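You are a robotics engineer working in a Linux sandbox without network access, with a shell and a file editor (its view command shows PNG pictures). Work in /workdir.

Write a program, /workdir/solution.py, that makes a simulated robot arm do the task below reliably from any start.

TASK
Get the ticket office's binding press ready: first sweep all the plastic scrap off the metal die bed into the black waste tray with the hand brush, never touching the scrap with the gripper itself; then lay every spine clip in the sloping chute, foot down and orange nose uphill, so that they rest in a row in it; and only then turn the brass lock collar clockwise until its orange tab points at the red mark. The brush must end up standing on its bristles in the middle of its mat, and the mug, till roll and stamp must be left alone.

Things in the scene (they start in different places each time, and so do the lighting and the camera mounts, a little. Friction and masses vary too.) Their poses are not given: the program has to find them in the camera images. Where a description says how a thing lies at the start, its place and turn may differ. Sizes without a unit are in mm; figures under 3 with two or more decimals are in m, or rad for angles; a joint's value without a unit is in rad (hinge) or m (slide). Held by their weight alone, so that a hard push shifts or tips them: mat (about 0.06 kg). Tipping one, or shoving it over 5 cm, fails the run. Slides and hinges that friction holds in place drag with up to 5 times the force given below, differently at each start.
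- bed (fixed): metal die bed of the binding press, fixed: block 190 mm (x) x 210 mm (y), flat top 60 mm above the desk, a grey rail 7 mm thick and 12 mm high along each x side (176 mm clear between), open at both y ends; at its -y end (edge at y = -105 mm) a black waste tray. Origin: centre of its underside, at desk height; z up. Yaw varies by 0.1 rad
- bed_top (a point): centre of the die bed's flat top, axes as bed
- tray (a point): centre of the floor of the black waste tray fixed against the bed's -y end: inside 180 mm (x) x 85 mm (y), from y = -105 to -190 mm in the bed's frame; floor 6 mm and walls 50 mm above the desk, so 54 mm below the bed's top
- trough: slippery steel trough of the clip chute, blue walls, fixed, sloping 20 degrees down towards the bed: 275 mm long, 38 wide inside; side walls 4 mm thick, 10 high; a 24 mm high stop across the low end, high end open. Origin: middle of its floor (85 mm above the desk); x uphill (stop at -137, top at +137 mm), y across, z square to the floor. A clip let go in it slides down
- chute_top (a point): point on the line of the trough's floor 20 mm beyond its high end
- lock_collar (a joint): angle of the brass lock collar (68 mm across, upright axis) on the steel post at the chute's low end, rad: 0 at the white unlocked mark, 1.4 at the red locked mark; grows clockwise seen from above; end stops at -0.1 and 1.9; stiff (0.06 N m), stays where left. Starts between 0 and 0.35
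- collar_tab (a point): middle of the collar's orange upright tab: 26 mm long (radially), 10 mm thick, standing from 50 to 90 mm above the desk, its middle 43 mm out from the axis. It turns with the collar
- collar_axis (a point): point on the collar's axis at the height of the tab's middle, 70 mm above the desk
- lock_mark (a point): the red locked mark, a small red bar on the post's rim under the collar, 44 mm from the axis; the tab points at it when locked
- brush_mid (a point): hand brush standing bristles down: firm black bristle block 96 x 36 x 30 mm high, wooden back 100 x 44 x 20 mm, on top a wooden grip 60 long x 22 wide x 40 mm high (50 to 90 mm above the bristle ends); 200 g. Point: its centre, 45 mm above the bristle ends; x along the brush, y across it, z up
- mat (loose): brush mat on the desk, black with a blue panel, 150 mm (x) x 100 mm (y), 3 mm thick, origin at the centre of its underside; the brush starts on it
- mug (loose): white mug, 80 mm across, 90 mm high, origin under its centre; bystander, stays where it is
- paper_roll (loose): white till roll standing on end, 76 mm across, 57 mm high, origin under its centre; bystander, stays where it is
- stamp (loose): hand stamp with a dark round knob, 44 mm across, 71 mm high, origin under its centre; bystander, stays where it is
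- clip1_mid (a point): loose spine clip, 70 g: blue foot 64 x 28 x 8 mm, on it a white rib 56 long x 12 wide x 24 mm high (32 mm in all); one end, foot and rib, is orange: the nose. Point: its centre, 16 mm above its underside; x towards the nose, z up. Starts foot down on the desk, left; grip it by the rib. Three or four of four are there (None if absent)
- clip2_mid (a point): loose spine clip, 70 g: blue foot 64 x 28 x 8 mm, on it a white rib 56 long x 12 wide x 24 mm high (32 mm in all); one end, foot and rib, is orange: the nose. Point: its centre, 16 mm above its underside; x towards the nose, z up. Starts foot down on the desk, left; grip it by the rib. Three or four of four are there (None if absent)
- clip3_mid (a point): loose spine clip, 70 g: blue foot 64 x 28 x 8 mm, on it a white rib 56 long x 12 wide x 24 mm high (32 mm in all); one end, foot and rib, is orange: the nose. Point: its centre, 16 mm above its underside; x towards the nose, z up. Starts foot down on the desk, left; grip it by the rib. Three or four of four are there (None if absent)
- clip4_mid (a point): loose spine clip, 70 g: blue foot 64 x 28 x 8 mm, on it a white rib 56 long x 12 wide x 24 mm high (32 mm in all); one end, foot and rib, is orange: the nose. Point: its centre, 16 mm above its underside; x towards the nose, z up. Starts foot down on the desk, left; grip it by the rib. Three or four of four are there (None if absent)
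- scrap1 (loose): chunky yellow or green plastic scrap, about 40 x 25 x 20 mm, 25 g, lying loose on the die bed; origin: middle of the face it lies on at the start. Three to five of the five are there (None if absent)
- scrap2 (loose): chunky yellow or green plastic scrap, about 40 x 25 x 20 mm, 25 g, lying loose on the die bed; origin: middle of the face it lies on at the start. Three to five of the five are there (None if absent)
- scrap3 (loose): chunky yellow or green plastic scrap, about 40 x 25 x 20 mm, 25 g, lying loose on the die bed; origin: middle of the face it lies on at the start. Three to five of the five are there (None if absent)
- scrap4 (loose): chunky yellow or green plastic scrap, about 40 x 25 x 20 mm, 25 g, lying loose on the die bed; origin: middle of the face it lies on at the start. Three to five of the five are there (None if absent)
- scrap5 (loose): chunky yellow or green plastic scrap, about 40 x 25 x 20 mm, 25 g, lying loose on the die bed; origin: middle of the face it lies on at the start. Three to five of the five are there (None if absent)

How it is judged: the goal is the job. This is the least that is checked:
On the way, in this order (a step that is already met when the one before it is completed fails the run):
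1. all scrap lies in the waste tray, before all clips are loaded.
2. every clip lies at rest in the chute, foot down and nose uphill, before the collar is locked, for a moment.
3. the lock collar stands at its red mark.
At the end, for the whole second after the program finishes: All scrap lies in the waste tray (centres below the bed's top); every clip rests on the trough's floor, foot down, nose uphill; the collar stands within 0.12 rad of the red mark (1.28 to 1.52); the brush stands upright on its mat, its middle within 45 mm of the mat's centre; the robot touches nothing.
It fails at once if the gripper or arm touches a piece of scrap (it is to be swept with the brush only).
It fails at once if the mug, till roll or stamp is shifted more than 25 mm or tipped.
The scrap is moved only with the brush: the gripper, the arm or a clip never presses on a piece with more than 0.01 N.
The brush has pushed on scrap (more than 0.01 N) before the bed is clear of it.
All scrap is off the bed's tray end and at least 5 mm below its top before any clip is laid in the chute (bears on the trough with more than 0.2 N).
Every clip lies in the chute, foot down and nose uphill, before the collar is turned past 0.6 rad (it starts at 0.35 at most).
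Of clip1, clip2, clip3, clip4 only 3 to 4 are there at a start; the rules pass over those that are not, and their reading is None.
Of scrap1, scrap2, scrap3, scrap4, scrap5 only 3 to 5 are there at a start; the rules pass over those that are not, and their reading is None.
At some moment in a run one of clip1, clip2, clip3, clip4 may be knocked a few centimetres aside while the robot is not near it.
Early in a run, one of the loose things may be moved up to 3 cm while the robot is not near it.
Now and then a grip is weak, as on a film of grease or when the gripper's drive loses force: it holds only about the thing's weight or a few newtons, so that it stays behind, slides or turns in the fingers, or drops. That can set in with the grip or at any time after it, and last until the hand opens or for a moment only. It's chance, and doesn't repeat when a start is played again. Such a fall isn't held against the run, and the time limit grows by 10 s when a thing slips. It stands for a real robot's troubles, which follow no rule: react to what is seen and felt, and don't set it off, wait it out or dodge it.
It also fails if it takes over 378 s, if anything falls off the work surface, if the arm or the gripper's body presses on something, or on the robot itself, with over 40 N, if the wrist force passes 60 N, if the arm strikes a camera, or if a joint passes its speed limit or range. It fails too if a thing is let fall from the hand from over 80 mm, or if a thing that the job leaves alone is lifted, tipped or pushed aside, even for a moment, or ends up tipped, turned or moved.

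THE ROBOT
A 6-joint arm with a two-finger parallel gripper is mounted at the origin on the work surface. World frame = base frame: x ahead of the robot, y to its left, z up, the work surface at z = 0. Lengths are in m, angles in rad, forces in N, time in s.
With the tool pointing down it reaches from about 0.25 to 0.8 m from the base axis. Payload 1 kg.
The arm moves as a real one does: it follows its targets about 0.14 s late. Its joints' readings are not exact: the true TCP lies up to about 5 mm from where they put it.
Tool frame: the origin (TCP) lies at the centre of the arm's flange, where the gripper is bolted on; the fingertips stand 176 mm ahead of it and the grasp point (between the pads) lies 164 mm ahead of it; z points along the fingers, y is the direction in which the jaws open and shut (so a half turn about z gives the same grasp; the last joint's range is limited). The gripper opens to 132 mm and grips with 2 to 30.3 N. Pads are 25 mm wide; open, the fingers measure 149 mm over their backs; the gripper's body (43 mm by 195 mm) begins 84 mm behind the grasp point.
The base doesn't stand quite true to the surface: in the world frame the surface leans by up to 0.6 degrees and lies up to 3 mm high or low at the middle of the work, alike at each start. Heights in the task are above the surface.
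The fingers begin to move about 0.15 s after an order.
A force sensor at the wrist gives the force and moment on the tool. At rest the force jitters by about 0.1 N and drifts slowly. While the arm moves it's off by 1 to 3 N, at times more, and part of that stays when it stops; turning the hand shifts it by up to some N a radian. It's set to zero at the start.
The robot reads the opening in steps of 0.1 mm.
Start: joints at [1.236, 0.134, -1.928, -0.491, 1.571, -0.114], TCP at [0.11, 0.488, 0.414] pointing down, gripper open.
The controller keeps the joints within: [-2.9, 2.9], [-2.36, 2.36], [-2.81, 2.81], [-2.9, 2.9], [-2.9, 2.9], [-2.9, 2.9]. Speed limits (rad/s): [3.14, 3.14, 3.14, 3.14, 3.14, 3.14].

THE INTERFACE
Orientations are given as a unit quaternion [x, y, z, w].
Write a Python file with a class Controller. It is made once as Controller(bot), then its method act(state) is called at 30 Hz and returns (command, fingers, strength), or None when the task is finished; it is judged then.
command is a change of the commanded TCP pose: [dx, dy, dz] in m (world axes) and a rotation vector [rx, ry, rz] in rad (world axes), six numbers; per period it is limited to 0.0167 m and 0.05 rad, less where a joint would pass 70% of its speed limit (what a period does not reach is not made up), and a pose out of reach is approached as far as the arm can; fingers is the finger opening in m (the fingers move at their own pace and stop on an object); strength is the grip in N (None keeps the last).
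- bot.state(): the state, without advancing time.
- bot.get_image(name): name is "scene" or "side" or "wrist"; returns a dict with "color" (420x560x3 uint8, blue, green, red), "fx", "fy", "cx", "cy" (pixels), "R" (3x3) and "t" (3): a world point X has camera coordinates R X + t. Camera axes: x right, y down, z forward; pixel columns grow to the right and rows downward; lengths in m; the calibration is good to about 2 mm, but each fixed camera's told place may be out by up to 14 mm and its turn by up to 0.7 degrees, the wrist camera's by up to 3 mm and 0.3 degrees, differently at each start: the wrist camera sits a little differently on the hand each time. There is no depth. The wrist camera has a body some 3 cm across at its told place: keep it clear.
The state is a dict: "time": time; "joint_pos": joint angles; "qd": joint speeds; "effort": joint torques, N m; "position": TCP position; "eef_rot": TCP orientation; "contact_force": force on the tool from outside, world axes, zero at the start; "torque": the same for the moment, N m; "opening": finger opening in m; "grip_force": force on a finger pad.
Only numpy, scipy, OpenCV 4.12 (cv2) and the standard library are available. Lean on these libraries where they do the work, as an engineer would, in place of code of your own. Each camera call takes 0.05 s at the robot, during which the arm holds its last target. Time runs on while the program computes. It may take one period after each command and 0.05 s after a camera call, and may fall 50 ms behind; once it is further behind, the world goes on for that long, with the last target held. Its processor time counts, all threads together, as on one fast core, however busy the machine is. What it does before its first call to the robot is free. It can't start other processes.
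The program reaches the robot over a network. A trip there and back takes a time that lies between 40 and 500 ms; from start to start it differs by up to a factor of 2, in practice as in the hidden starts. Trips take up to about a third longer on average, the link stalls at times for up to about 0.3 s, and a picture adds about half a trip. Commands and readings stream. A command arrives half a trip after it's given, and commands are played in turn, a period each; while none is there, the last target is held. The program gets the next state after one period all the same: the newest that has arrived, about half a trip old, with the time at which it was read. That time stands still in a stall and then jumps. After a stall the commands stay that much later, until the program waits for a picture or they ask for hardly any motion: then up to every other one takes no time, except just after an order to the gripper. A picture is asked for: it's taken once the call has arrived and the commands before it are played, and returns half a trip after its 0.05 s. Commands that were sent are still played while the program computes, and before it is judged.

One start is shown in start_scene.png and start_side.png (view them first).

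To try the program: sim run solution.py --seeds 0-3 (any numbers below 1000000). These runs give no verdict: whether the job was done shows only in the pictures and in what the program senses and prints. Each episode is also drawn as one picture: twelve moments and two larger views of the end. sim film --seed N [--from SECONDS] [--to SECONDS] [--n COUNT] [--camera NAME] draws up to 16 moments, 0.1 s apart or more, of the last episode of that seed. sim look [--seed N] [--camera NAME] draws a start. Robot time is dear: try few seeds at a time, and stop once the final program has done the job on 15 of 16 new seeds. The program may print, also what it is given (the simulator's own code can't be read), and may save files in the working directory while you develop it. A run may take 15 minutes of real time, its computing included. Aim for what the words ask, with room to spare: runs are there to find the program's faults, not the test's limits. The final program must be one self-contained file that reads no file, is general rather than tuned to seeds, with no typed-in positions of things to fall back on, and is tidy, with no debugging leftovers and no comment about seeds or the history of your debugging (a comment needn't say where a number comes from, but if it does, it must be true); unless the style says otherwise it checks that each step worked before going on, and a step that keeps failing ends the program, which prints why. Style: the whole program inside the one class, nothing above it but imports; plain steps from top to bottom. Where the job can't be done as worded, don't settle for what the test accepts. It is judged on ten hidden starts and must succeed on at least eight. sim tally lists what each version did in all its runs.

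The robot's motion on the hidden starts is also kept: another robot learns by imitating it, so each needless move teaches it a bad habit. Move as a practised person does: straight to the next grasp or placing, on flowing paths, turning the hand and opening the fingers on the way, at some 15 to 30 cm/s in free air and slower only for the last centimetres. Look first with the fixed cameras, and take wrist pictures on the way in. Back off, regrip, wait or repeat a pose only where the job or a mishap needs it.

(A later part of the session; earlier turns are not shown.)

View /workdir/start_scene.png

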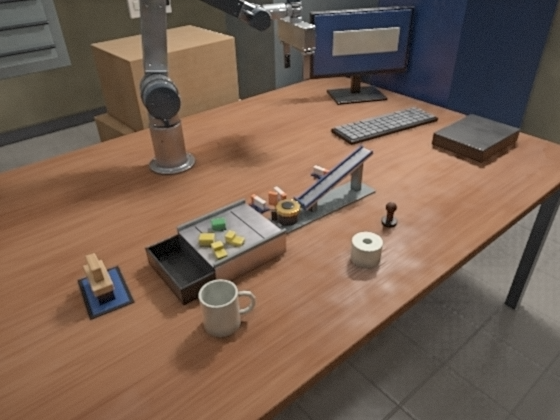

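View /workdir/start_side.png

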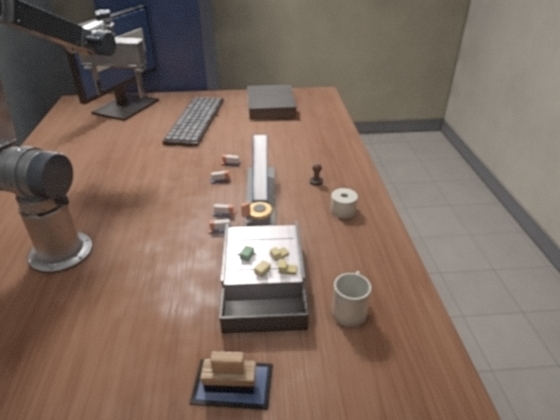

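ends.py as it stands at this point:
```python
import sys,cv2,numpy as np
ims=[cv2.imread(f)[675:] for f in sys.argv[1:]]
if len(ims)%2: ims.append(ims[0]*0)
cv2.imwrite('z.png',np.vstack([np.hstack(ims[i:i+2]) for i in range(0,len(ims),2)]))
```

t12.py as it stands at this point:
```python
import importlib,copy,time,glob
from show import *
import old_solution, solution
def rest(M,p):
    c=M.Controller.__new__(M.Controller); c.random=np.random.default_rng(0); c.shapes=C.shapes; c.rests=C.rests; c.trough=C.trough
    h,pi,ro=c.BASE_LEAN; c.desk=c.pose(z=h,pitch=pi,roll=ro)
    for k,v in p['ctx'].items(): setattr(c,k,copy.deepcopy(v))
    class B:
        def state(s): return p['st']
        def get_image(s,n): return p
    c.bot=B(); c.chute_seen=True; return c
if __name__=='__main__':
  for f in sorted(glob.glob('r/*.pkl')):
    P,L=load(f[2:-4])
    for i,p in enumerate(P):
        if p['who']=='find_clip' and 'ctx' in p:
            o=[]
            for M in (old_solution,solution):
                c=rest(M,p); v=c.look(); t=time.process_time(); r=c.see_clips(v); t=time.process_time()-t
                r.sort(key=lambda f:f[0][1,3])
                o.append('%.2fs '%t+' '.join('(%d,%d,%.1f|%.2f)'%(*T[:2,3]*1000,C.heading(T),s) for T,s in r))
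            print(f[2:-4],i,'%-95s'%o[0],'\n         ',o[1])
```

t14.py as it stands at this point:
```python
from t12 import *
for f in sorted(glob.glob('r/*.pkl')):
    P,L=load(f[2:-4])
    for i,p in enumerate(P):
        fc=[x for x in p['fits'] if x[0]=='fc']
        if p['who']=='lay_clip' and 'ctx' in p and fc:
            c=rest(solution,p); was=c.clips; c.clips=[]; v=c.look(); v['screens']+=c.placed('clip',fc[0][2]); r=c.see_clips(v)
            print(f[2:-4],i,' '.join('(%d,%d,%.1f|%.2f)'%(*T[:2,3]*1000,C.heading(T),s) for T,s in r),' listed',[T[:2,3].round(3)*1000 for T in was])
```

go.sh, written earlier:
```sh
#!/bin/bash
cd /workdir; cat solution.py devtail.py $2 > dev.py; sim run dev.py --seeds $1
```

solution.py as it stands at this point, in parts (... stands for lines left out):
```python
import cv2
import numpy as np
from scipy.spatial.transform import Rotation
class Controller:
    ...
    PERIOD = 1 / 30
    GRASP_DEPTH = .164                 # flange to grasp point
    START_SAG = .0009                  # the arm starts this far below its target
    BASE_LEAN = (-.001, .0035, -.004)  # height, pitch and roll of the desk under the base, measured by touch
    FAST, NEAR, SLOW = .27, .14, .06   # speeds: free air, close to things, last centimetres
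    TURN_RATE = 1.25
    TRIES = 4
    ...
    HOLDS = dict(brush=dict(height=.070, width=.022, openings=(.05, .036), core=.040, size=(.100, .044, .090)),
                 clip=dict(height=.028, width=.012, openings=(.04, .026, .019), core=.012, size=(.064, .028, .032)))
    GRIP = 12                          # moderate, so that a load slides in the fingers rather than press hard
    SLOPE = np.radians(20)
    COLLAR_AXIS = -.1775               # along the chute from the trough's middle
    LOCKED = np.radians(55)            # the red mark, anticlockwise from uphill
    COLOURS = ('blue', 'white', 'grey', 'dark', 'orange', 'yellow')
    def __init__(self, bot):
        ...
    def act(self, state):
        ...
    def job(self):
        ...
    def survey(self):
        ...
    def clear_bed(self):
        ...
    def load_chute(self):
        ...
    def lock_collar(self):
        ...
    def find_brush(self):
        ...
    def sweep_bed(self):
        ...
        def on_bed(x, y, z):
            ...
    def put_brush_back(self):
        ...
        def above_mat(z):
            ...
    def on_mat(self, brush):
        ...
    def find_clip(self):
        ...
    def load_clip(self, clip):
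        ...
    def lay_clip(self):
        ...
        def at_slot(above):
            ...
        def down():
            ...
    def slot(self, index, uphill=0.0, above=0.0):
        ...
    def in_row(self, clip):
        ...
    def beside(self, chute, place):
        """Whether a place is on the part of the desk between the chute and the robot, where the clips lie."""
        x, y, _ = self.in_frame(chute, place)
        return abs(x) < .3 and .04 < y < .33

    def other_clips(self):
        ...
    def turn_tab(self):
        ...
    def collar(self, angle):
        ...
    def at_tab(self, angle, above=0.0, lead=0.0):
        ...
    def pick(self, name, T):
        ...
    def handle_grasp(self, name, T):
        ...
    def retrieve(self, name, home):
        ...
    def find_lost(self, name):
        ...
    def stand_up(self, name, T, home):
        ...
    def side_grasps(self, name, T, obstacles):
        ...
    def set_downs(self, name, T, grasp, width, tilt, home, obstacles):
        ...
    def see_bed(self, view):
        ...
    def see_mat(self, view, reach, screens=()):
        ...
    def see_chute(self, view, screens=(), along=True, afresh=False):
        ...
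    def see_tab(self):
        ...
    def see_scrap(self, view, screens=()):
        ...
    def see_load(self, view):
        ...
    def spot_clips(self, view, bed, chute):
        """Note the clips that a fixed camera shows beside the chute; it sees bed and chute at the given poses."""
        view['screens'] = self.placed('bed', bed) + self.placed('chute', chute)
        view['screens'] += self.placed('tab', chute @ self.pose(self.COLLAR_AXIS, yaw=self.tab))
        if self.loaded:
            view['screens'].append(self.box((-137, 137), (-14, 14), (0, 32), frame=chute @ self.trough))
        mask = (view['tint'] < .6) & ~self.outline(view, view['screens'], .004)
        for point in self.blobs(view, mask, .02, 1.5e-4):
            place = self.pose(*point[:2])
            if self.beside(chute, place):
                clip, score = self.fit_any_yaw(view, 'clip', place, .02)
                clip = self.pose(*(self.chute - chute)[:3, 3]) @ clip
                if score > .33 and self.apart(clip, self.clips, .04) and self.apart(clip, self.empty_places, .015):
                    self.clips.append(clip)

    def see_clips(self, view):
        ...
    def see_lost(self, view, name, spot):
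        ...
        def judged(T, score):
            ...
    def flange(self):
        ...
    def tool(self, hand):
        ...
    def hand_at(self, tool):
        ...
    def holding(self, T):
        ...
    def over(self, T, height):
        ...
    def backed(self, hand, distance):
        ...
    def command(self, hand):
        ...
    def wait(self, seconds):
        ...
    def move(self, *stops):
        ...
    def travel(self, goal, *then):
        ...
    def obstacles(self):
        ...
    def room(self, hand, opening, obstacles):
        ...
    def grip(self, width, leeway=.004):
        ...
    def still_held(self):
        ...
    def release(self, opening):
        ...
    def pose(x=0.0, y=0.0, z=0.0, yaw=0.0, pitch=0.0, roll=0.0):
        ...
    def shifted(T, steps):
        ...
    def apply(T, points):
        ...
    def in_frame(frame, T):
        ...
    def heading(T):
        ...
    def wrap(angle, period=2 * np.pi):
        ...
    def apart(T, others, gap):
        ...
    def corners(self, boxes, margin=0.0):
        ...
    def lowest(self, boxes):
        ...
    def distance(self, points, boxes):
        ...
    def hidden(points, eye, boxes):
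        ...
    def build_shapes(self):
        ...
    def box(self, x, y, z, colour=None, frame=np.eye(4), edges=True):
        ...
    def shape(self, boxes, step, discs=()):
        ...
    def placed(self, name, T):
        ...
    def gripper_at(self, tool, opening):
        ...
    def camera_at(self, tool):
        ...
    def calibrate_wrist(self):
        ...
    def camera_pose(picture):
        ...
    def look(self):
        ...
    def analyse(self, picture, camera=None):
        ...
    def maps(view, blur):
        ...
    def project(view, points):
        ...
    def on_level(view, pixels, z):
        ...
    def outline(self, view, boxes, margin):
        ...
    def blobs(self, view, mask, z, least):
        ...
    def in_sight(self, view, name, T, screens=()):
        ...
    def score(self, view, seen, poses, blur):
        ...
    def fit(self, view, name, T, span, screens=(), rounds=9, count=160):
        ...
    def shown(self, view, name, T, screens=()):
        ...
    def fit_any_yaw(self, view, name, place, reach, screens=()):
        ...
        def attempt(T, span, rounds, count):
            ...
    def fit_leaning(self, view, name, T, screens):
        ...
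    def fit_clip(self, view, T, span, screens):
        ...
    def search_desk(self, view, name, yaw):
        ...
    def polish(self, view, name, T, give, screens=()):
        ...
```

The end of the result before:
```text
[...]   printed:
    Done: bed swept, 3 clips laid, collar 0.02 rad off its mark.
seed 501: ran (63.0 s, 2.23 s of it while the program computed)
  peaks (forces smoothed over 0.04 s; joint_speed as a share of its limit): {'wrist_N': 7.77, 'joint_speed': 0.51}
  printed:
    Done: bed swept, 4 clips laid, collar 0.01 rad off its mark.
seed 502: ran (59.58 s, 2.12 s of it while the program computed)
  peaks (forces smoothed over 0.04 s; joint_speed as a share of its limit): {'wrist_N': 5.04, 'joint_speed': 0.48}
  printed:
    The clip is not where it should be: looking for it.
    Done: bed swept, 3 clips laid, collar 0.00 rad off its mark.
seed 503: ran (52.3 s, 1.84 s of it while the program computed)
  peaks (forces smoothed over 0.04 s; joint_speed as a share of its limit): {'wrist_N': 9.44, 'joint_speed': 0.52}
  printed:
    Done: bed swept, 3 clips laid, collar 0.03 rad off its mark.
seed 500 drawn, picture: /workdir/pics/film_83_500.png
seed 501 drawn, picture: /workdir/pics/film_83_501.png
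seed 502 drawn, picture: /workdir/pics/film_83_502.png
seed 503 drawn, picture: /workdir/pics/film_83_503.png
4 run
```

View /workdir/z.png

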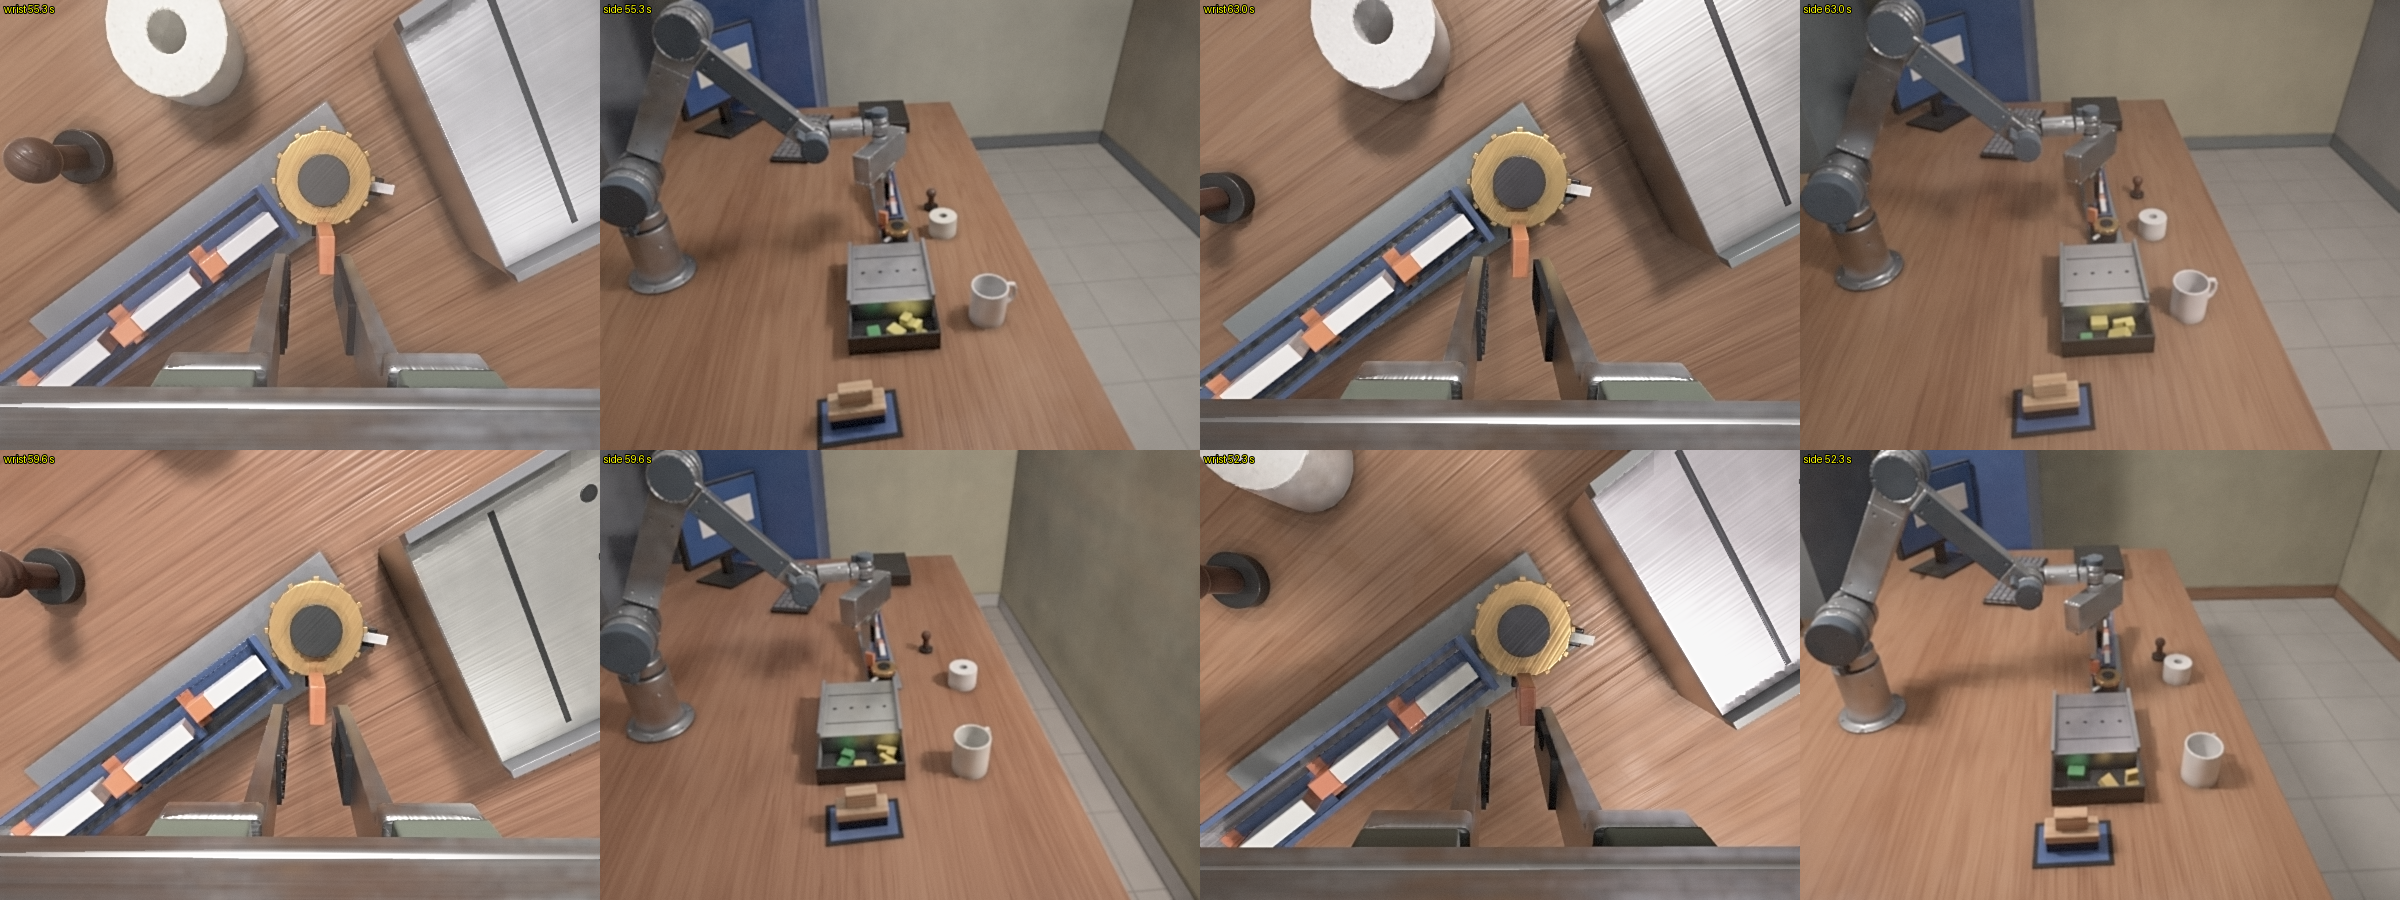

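```bash
cd /workdir && sim run solution.py --seeds 504-507; python3 ends.py $(ls pics/film_*_50[4-7].png)
```

View /workdir/z.png

```text
seed 504: ran (74.01 s, 2.38 s of it while the program computed)
  peaks (forces smoothed over 0.04 s; joint_speed as a share of its limit): {'wrist_N': 10.04, 'joint_speed': 0.5}
  printed:
    The clip is not where it should be: looking for it.
    The clip is not where it should be: looking for it.
    Done: bed swept, 4 clips laid, collar 0.01 rad off its mark.
seed 505: ran (64.63 s, 2.29 s of it while the program computed)
  peaks (forces smoothed over 0.04 s; joint_speed as a share of its limit): {'wrist_N': 11.06, 'joint_speed': 0.52}
  printed:
    Done: bed swept, 4 clips laid, collar 0.02 rad off its mark.
seed 506: ran (66.44 s, 2.12 s of it while the program computed)
  peaks (forces smoothed over 0.04 s; joint_speed as a share of its limit): {'wrist_N': 7.82, 'joint_speed': 0.54}
  printed:
    Done: bed swept, 4 clips laid, collar 0.03 rad off its mark.
seed 507: ran (67.28 s, 2.42 s of it while the program computed)
  peaks (forces smoothed over 0.04 s; joint_speed as a share of its limit): {'wrist_N': 6.07, 'joint_speed': 0.51}
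  printed:
    The clip is not where it should be: looking for it.
    Done: bed swept, 4 clips laid, collar 0.04 rad off its mark.
seed 504 drawn, picture: /workdir/pics/film_87_504.png
seed 505 drawn, picture: /workdir/pics/film_87_505.png
seed 506 drawn, picture: /workdir/pics/film_87_506.png
seed 507 drawn, picture: /workdir/pics/film_87_507.png
4 run
```

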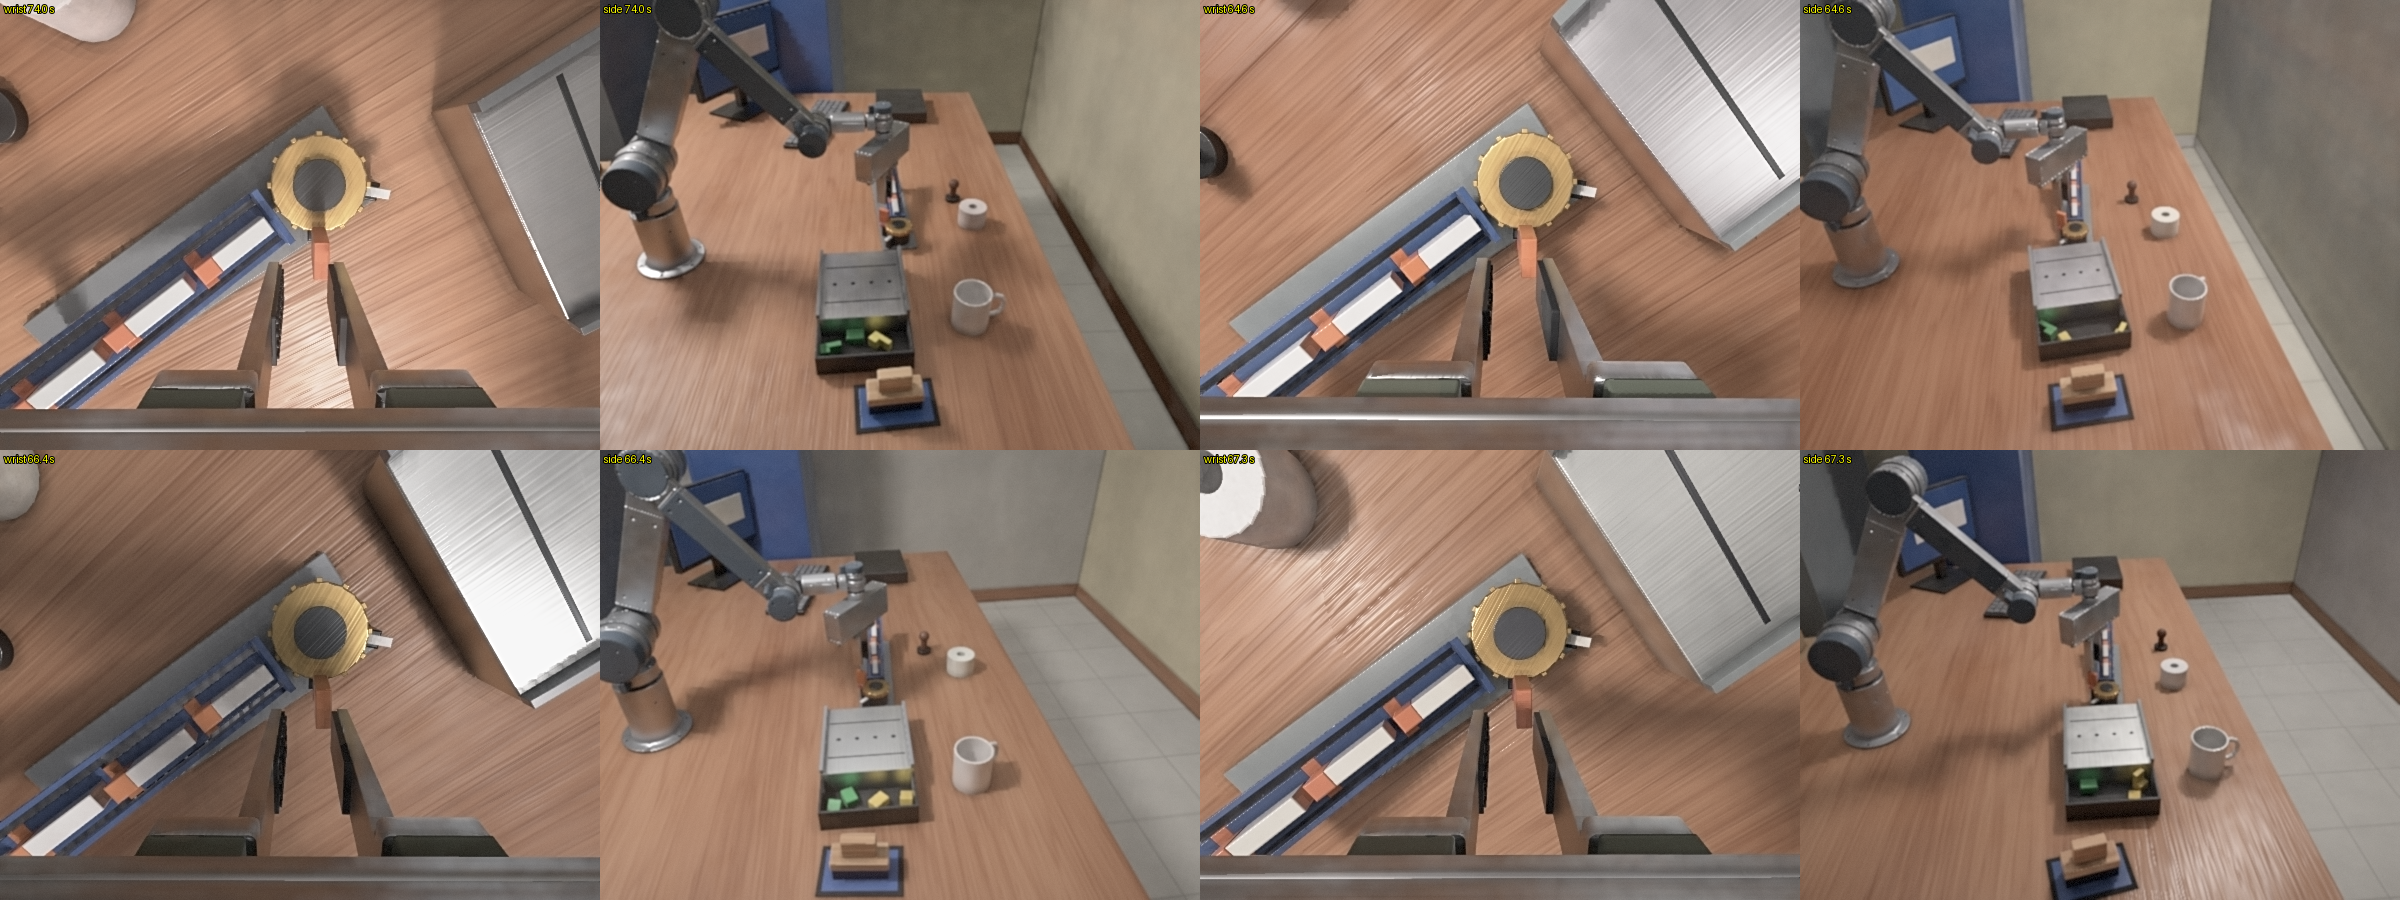

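```bash
cd /workdir && sim run solution.py --seeds 508-511; python3 ends.py $(ls pics/film_*_50[89].png pics/film_*_51[01].png)
```

View /workdir/z.png

```text
seed 508: ran (58.18 s, 1.66 s of it while the program computed)
  peaks (forces smoothed over 0.04 s; joint_speed as a share of its limit): {'wrist_N': 10.73, 'joint_speed': 0.52}
  printed:
    Done: bed swept, 3 clips laid, collar 0.03 rad off its mark.
seed 509: ran (53.23 s, 1.83 s of it while the program computed)
  peaks (forces smoothed over 0.04 s; joint_speed as a share of its limit): {'wrist_N': 4.93, 'joint_speed': 0.53}
  printed:
    Done: bed swept, 3 clips laid, collar 0.00 rad off its mark.
seed 510: ran (42.48 s, 1.27 s of it while the program computed)
  peaks (forces smoothed over 0.04 s; joint_speed as a share of its limit): {'wrist_N': 4.57, 'joint_speed': 0.47}
  printed:
    Stopped: no further clip can be made out after 2
seed 511: ran (67.26 s, 2.28 s of it while the program computed)
  peaks (forces smoothed over 0.04 s; joint_speed as a share of its limit): {'wrist_N': 6.19, 'joint_speed': 0.5}
  printed:
    The clip is not where it should be: looking for it.
    Done: bed swept, 4 clips laid, collar 0.06 rad off its mark.
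seed 508 drawn, picture: /workdir/pics/film_91_508.png
seed 509 drawn, picture: /workdir/pics/film_91_509.png
seed 510 drawn, picture: /workdir/pics/film_91_510.png
seed 511 drawn, picture: /workdir/pics/film_91_511.png
4 run
```

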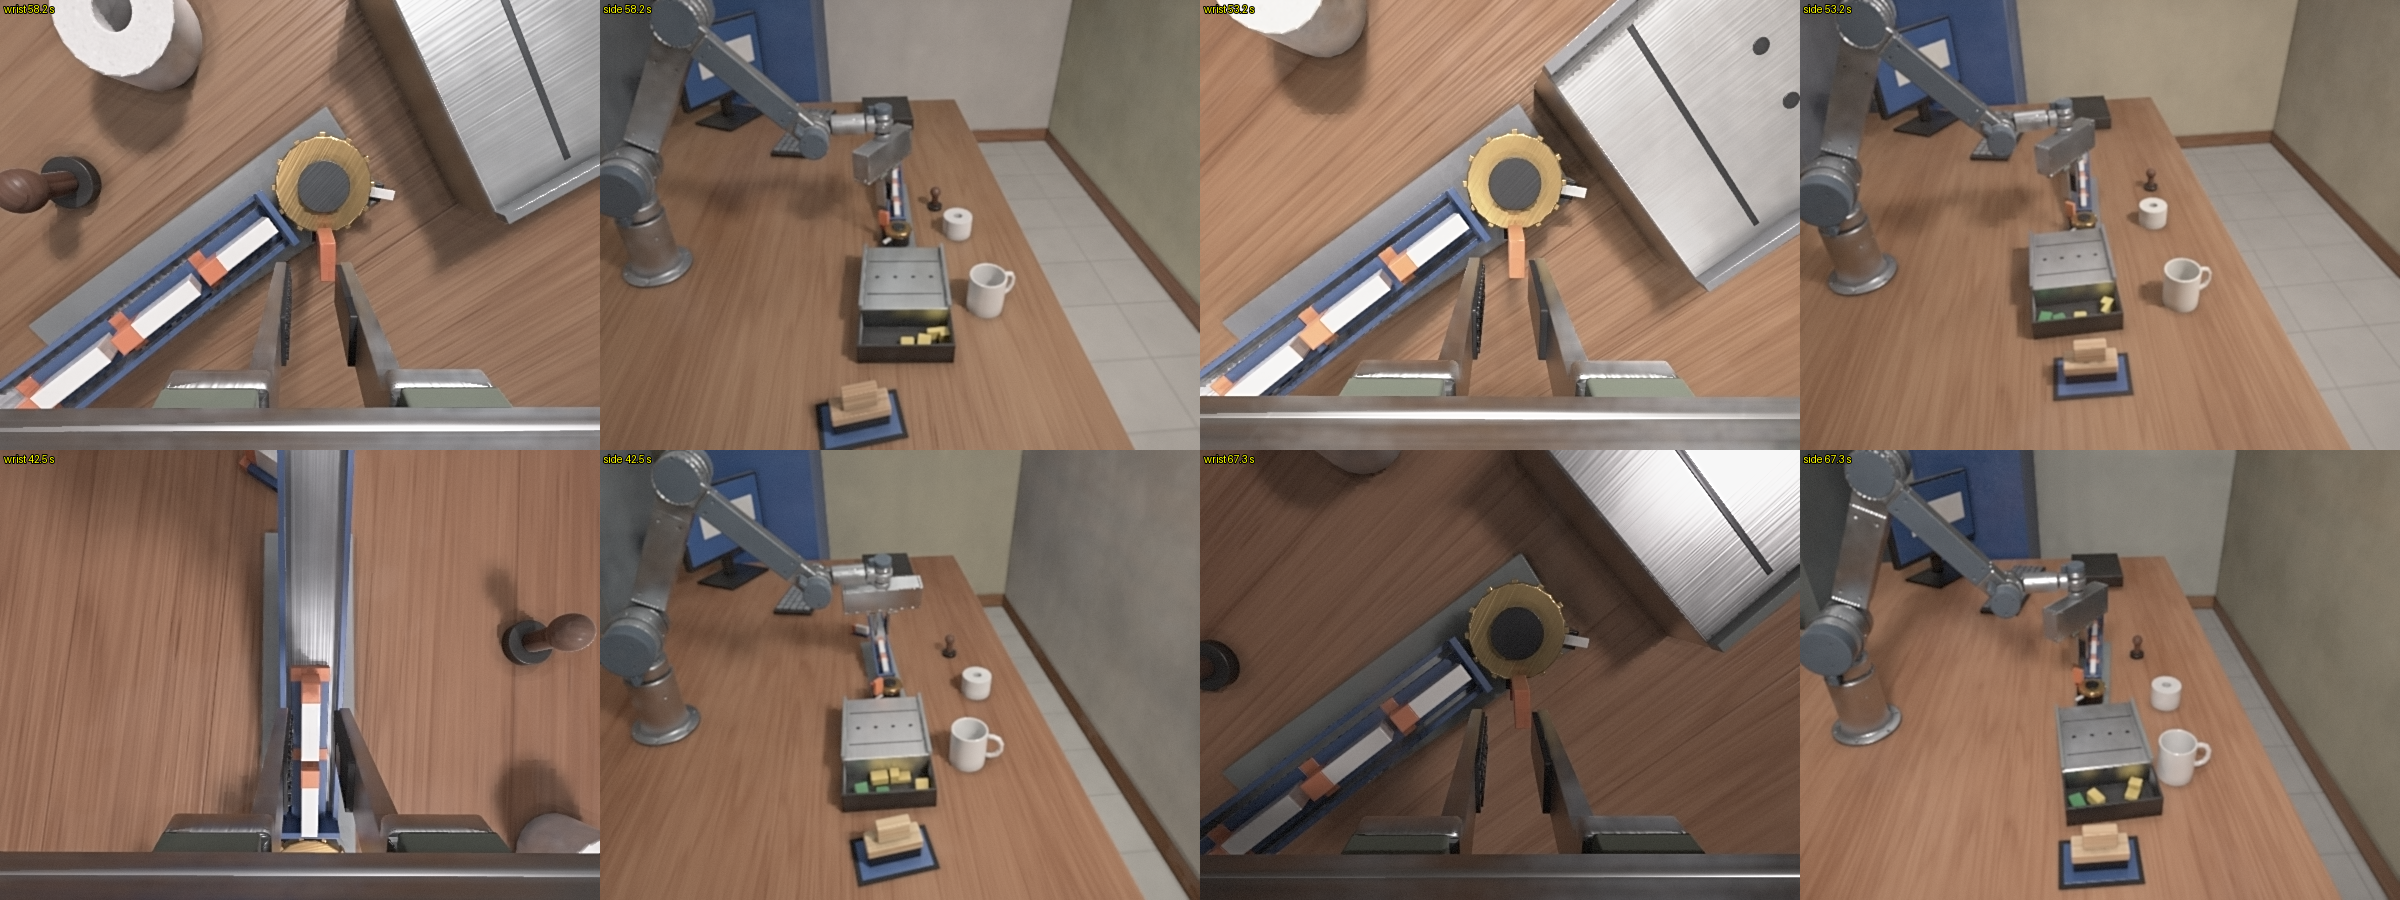

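```bash
cd /workdir && ./go.sh 510; T=$(ls -t r | head -1); python3 show.py ${T%.pkl} f
```

View /workdir/z.png

```text
seed 510: ran (42.47 s, 1.58 s of it while the program computed)
  peaks (forces smoothed over 0.04 s; joint_speed as a share of its limit): {'wrist_N': 4.54, 'joint_speed': 0.47}
  printed:
    tag 1.1819
    Stopped: no further clip can be made out after 2
seed 510 drawn, picture: /workdir/pics/film_92_510.png
1 run
0 0.5 side job bed 531.5 -132.3 0.0 -0.01 s0.61 | chute 550.0 219.1 0.0 1.63 s0.49 | mat 532.0 -428.2 0.0 0.15 s0.52 | clip 425.3 260.1 0.0 -0.33 s0.51 | clip 429.4 87.5 0.0 -3.08 s0.50
1 1.2 scene job bed 543.7 -139.1 0.0 -0.02 s0.58 | chute 558.2 204.6 0.0 1.66 s0.65 | mat 536.7 -436.7 0.0 0.14 s0.51 | clip 433.5 236.9 0.0 -0.29 s0.38 | clip 434.1 67.1 0.0 -3.08 s0.40
2 1.9 wrist survey pads 0.8 0.3 -2.9 0.00 s0.75
3 7.5 wrist find_brush bed 535.5 -129.1 0.0 -0.02 s0.67 | mat 529.9 -427.2 0.0 0.15 s0.64 | brush 546.3 -433.2 3.0 -0.05 s0.42 | brush 535.3 -425.8 3.0 0.28 s0.57 | brush 535.9 -425.6 3.0 0.30 s0.57 | mat 530.0 -427.2 0.0 0.15 s0.82
4 11.8 wrist sweep_bed brush 560.3 -66.5 91.2 -0.01 s0.50 | brush 559.9 -66.5 87.6 -0.01 s0.49 | bed 534.3 -129.0 0.0 -0.02 s0.69 | chute 545.0 221.9 0.0 1.65 s0.77
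5 18.3 wrist sweep_bed brush 500.5 -228.4 88.3 -0.02 s0.52 | brush 499.6 -229.0 81.2 -0.02 s0.48 | bed 534.5 -128.7 0.0 -0.02 s0.70 | mat 529.1 -426.2 0.0 0.15 s0.82
6 21.4 wrist put_brush_back brush 529.2 -428.2 3.0 0.17 s0.59 | mat 529.8 -427.0 0.0 0.16 s0.78
7 24.6 wrist find_clip clip 420.4 255.0 0.0 -0.25 s0.77 | clip 426.6 81.8 0.0 -3.09 s0.76
8 28.9 wrist lay_clip chute 543.7 222.6 0.0 1.66 s0.74
9 31.6 wrist lay_clip clip 551.3 124.5 49.2 1.64 s0.75 | chute 545.2 222.7 0.0 1.65 s0.74
10 33.8 wrist find_clip clip 420.3 255.1 0.0 -0.24 s0.73
11 40.1 wrist lay_clip clip 548.6 183.7 70.8 1.65 s0.77 | chute 547.3 222.8 0.0 1.65 s0.79 | clip 493.1 422.1 0.0 2.65 s0.33 | clip 511.8 387.1 0.0 -2.48 s0.33
12 41.0 side job
```

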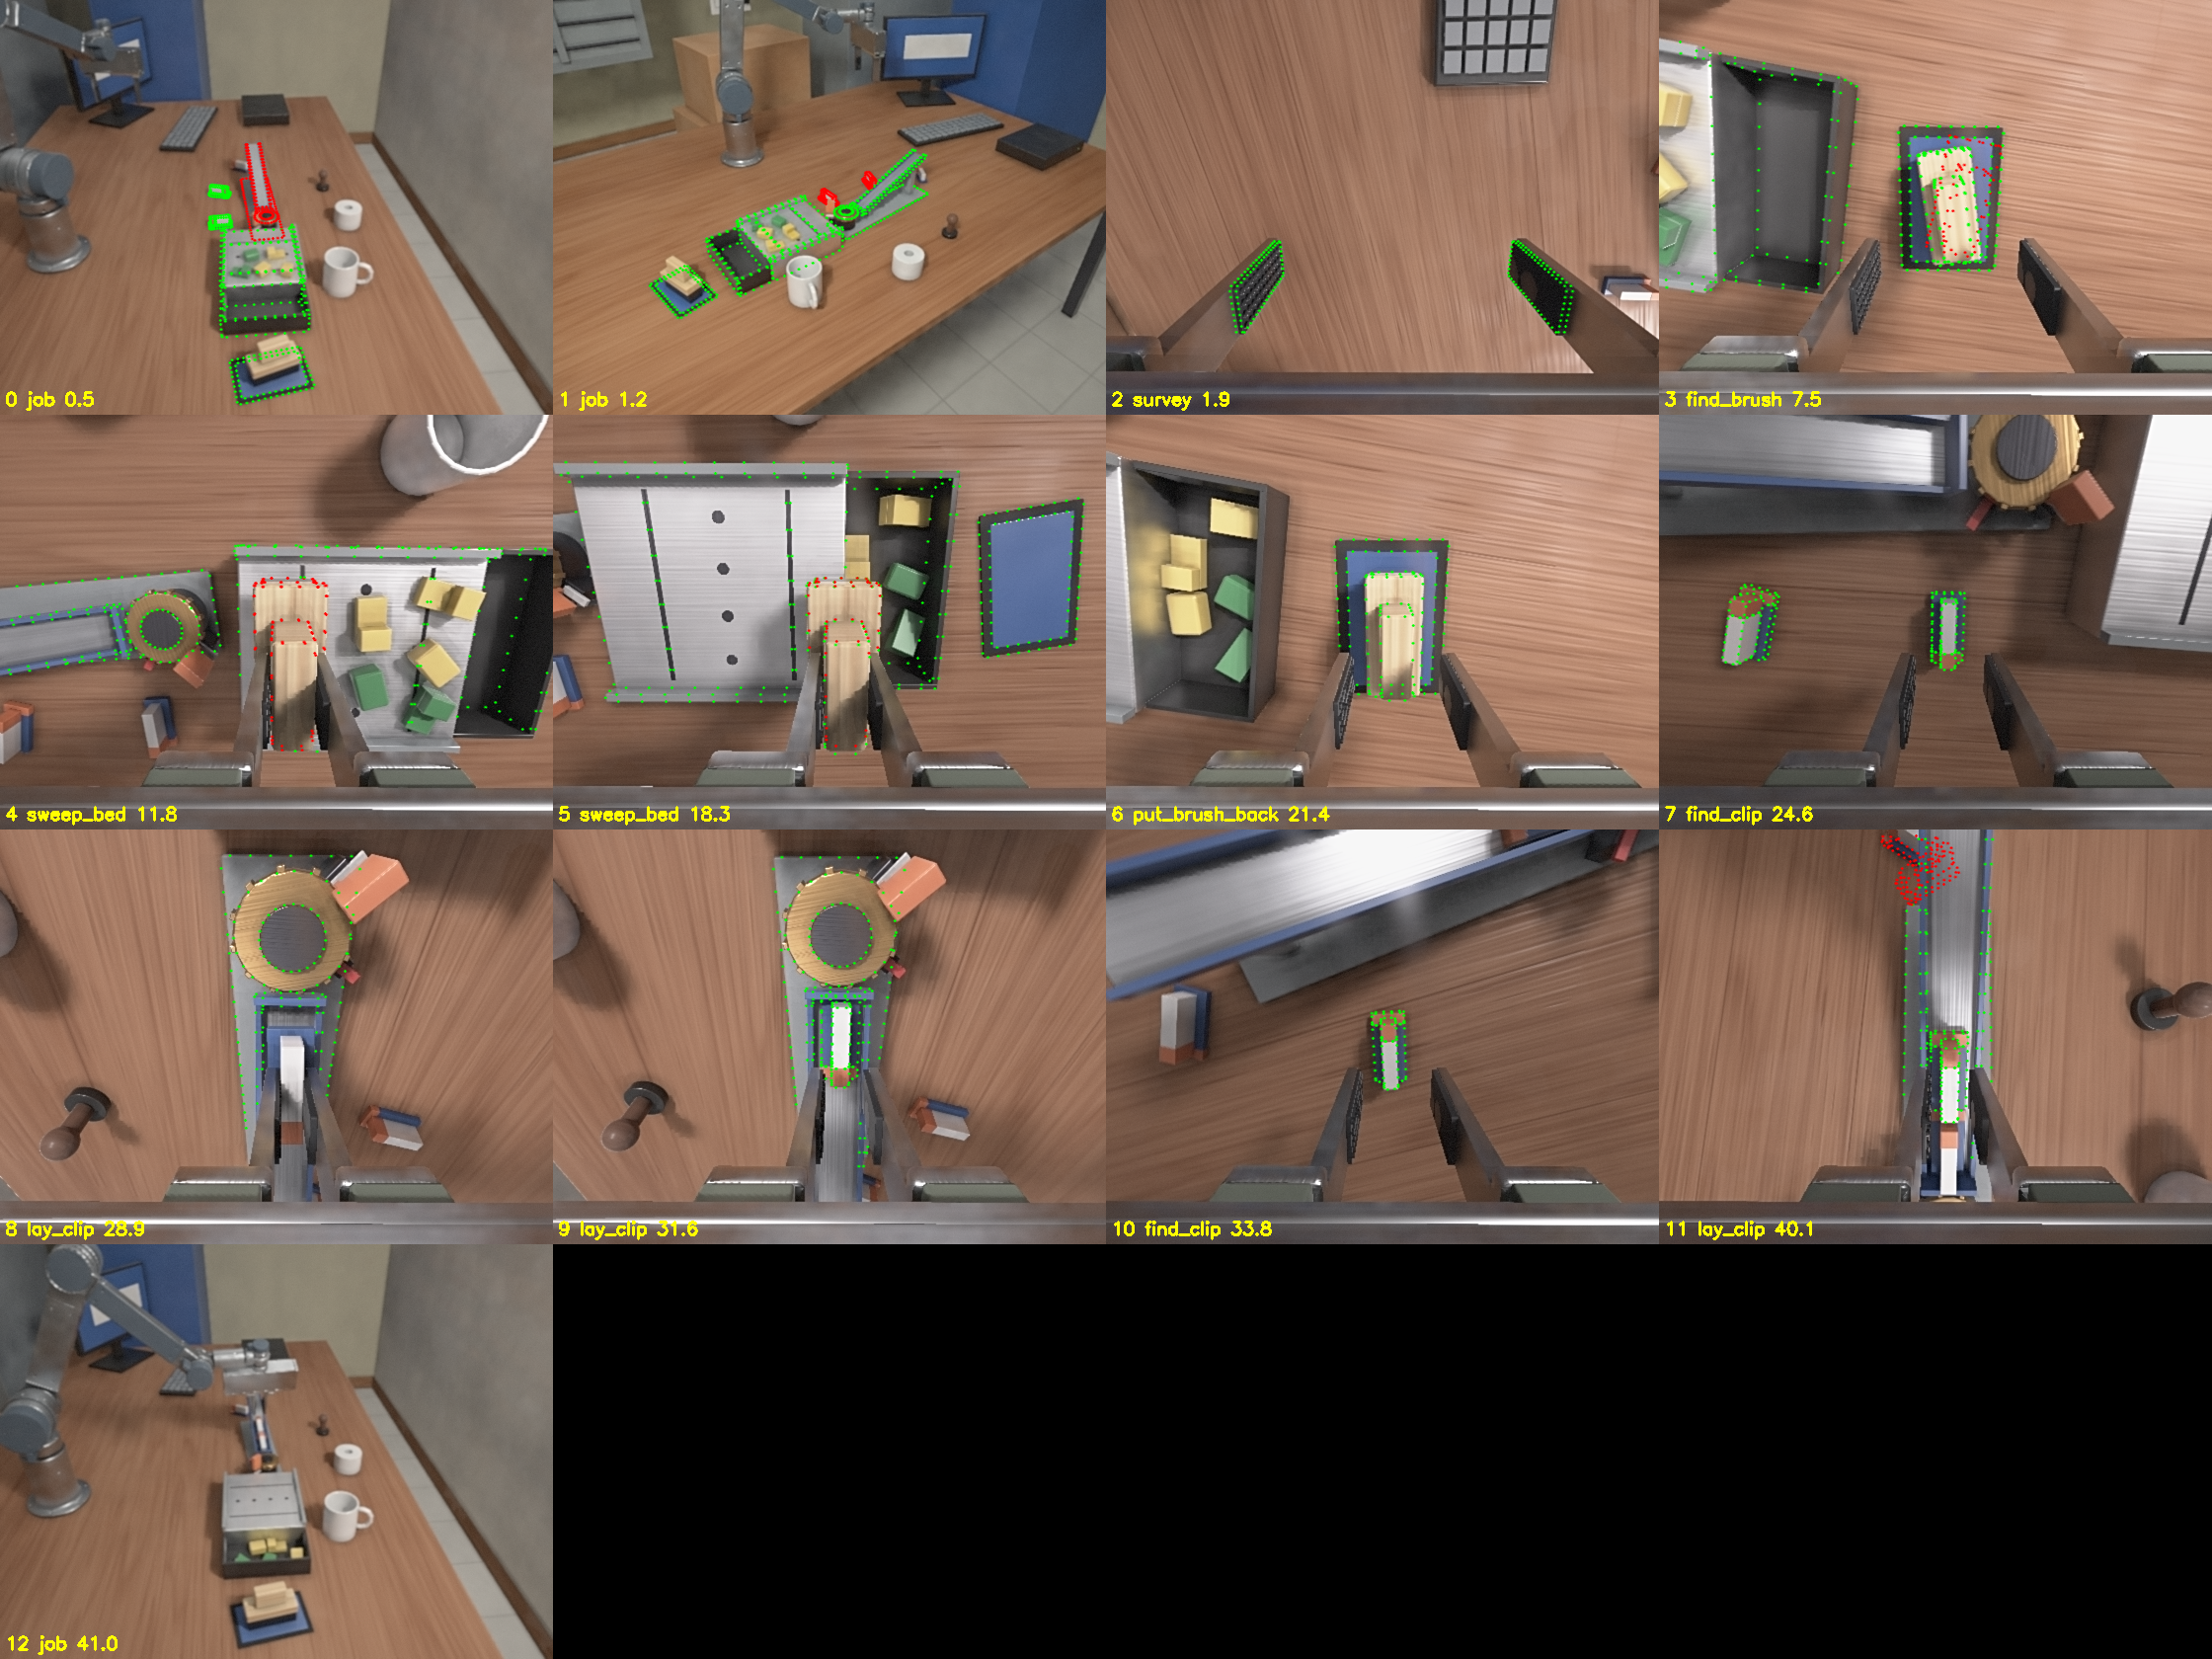

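```bash
cd /workdir && cp solution.py old_solution.py && python3 - <<'E'
s=open('solution.py').read()
s=s.replace('''        """Whether a place is on the part of the desk between the chute and the robot, where the clips lie."""
        x, y, _ = self.in_frame(chute, place)
        return abs(x) < .3 and .04 < y < .33
''','''        """Whether a place is where clips may lie: between the chute and the robot, or beyond the chute's high end."""
        x, y, _ = self.in_frame(chute, place)
        return abs(x) < .33 and (.04 if x < .14 else -.06) < y < .33
''')
s=s.replace("""            view['screens'].append(self.box((-137, 137), (-14, 14), (0, 32), frame=chute @ self.trough))
""","""            view['screens'].append(self.box((-137, 137), (-14, 14), (0, 32), frame=chute @ self.trough))
            view['screens'] += self.gripper_at(chute @ np.linalg.solve(self.chute, self.tool(self.hand)), self.fingers)
""")
open('solution.py','w').write(s)
E
awk 'length>120' solution.py
cat > t21.py <<'E'
from t12 import *
for f in sorted(glob.glob('r/*.pkl')):
    P,L=load(f[2:-4]); g=lambda p,n:[x for x in p['fits'] if x[1]==n][0][2]
    for i,p in enumerate(P):
        if p['name']=='wrist' or 'ctx' not in p: continue
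        o=[]
        for M in (old_solution,solution):
            c=rest(M,p); q=P[min(i,1)] if i<2 else P[0]; c.fingers=.022; c.clips=[]; c.empty_places=[]
            if i<2: c.chute=g(q,'chute')
            r=[]; fa=c.fit_any_yaw
            def w(*a,fa=fa,r=r,c=c,q=q): T,s=fa(*a); r.append('(%d,%d|%.2f)'%(*c.in_frame(g(q,'chute'),T)[:2]*1000,s)); return T,s
            c.fit_any_yaw=w; c.spot_clips(c.analyse(p),g(q,'bed'),g(q,'chute')); o.append(r)
        if len(o[0])!=len(o[1]): print(f,i,o)
E
OMP_NUM_THREADS=1 python3 t21.py; OMP_NUM_THREADS=1 python3 t12.py | paste - - | awk '{a=gsub(/\(/,"(")} a%2==1'; OMP_NUM_THREADS=1 python3 t14.py | grep -E "\|0\.[45]"
```

```text
r/1.1617.pkl 0 [['(-200,142|0.54)', '(175,139|0.47)', '(-15,141|0.51)'], ['(-200,142|0.54)', '(175,139|0.47)', '(-15,141|0.51)', '(277,-36|0.27)']]
r/1.1751.pkl 14 [['(4,204|0.46)', '(272,188|0.31)'], ['(4,204|0.46)']]
r/1.1814.pkl 0 [['(-97,127|0.50)', '(-307,194|0.13)', '(-303,78|0.22)'], ['(-97,127|0.50)', '(-307,194|0.13)', '(-303,78|0.22)', '(351,-8|0.32)', '(183,-21|0.19)']]
r/1.1814.pkl 14 [['(-318,169|0.13)'], ['(-318,169|0.13)', '(289,-15|0.22)', '(109,-34|0.30)']]
r/1.1819.pkl 0 [['(48,121|0.50)', '(-122,128|0.51)'], ['(48,121|0.50)', '(-122,128|0.51)', '(214,40|0.46)']]
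r/1.1819.pkl 1 [['(42,121|0.38)', '(-125,136|0.39)'], ['(195,33|0.42)', '(42,121|0.38)', '(-126,134|0.40)']]
r/1.1819.pkl 12 [[], ['(213,38|0.46)']]
r/1.1924.pkl 0 [['(-104,114|0.46)', '(128,119|0.46)', '(10,117|0.48)'], ['(-104,114|0.46)', '(128,119|0.46)', '(10,117|0.48)', '(192,-11|0.22)']]
r/1.1924.pkl 17 [[], ['(193,-11|0.21)']]
r/1.1985.pkl 1 [['(38,161|0.36)', '(-31,179|0.45)'], ['(38,161|0.36)', '(-31,179|0.45)', '(209,62|0.24)']]
r/1.2314.pkl 0 [['(-120,137|0.50)', '(60,160|0.42)', '(140,215|0.42)'], ['(-120,137|0.50)', '(60,160|0.42)', '(140,215|0.42)', '(299,-16|0.35)']]
1.1819 10 0.18s (419,255,-0.2|0.72)                                                                       	          0.27s (419,255,-0.2|0.72) (491,417,2.6|0.75)
1.1688 11 (404,242,2.7|0.60) (434,419,3.0|0.54)  listed [array([406., 241.]), array([438., 401.])]
1.1688 14 (435,418,3.0|0.51)  listed [array([437., 417.])]
1.1751 9 (462,176,3.0|0.58) (389,225,0.3|0.54)  listed [array([464., 173.])]
1.1751 11 (389,225,0.3|0.59)  listed []
1.1768 11 (420,197,-2.7|0.74) (467,279,-2.7|0.57)  listed [array([421., 196.]), array([481., 282.])]
1.1802 10 (470,229,-2.9|0.56) (454,301,-0.3|0.54)  listed [array([434., 369.])]
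1.1924 10 (412,303,-2.9|0.59)  listed [array([419., 418.])]
1.2266 9 (488,360,-3.1|0.61) (415,177,0.1|0.59) (392,287,-2.9|0.53)  listed [array([415., 177.]), array([393., 286.]), array([482., 362.])]
1.2266 11 (488,360,-3.1|0.61) (393,287,-2.9|0.54)  listed [array([393., 286.]), array([488., 357.])]
1.2266 13 (485,360,-3.1|0.57)  listed [array([488., 358.])]
```

```bash
cd /workdir && python3 - <<'E'
s=open('solution.py').read()
s=s.replace("""                if score > .33 and self.apart(clip, self.clips, .04) and self.apart(clip, self.empty_places, .015):
""","""                enough = .33 if self.in_frame(chute, place)[1] > .04 else .38  # the trough's rim can mimic a clip
                if score > enough and self.apart(clip, self.clips, .04) and self.apart(clip, self.empty_places, .015):
""")
open('solution.py','w').write(s)
E
awk 'length>120' solution.py; md5sum solution.py; sim run solution.py --seeds 510; sim film --seed 510 --from 38 --to 52 --n 8 --camera wrist;  cp $(ls -t pics/part_* | head -1) z1.png
```

View /workdir/z1.png

```text
be1d37ec125aa19d94461b0ecbc12b82  solution.py
seed 510: ran (58.79 s, 1.73 s of it while the program computed)
  peaks (forces smoothed over 0.04 s; joint_speed as a share of its limit): {'wrist_N': 14.31, 'joint_speed': 0.51}
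  printed:
    Done: bed swept, 3 clips laid, collar 0.01 rad off its mark.
seed 510 drawn, picture: /workdir/pics/film_93_510.png
1 run
picture: /workdir/pics/part_8_510.png
```

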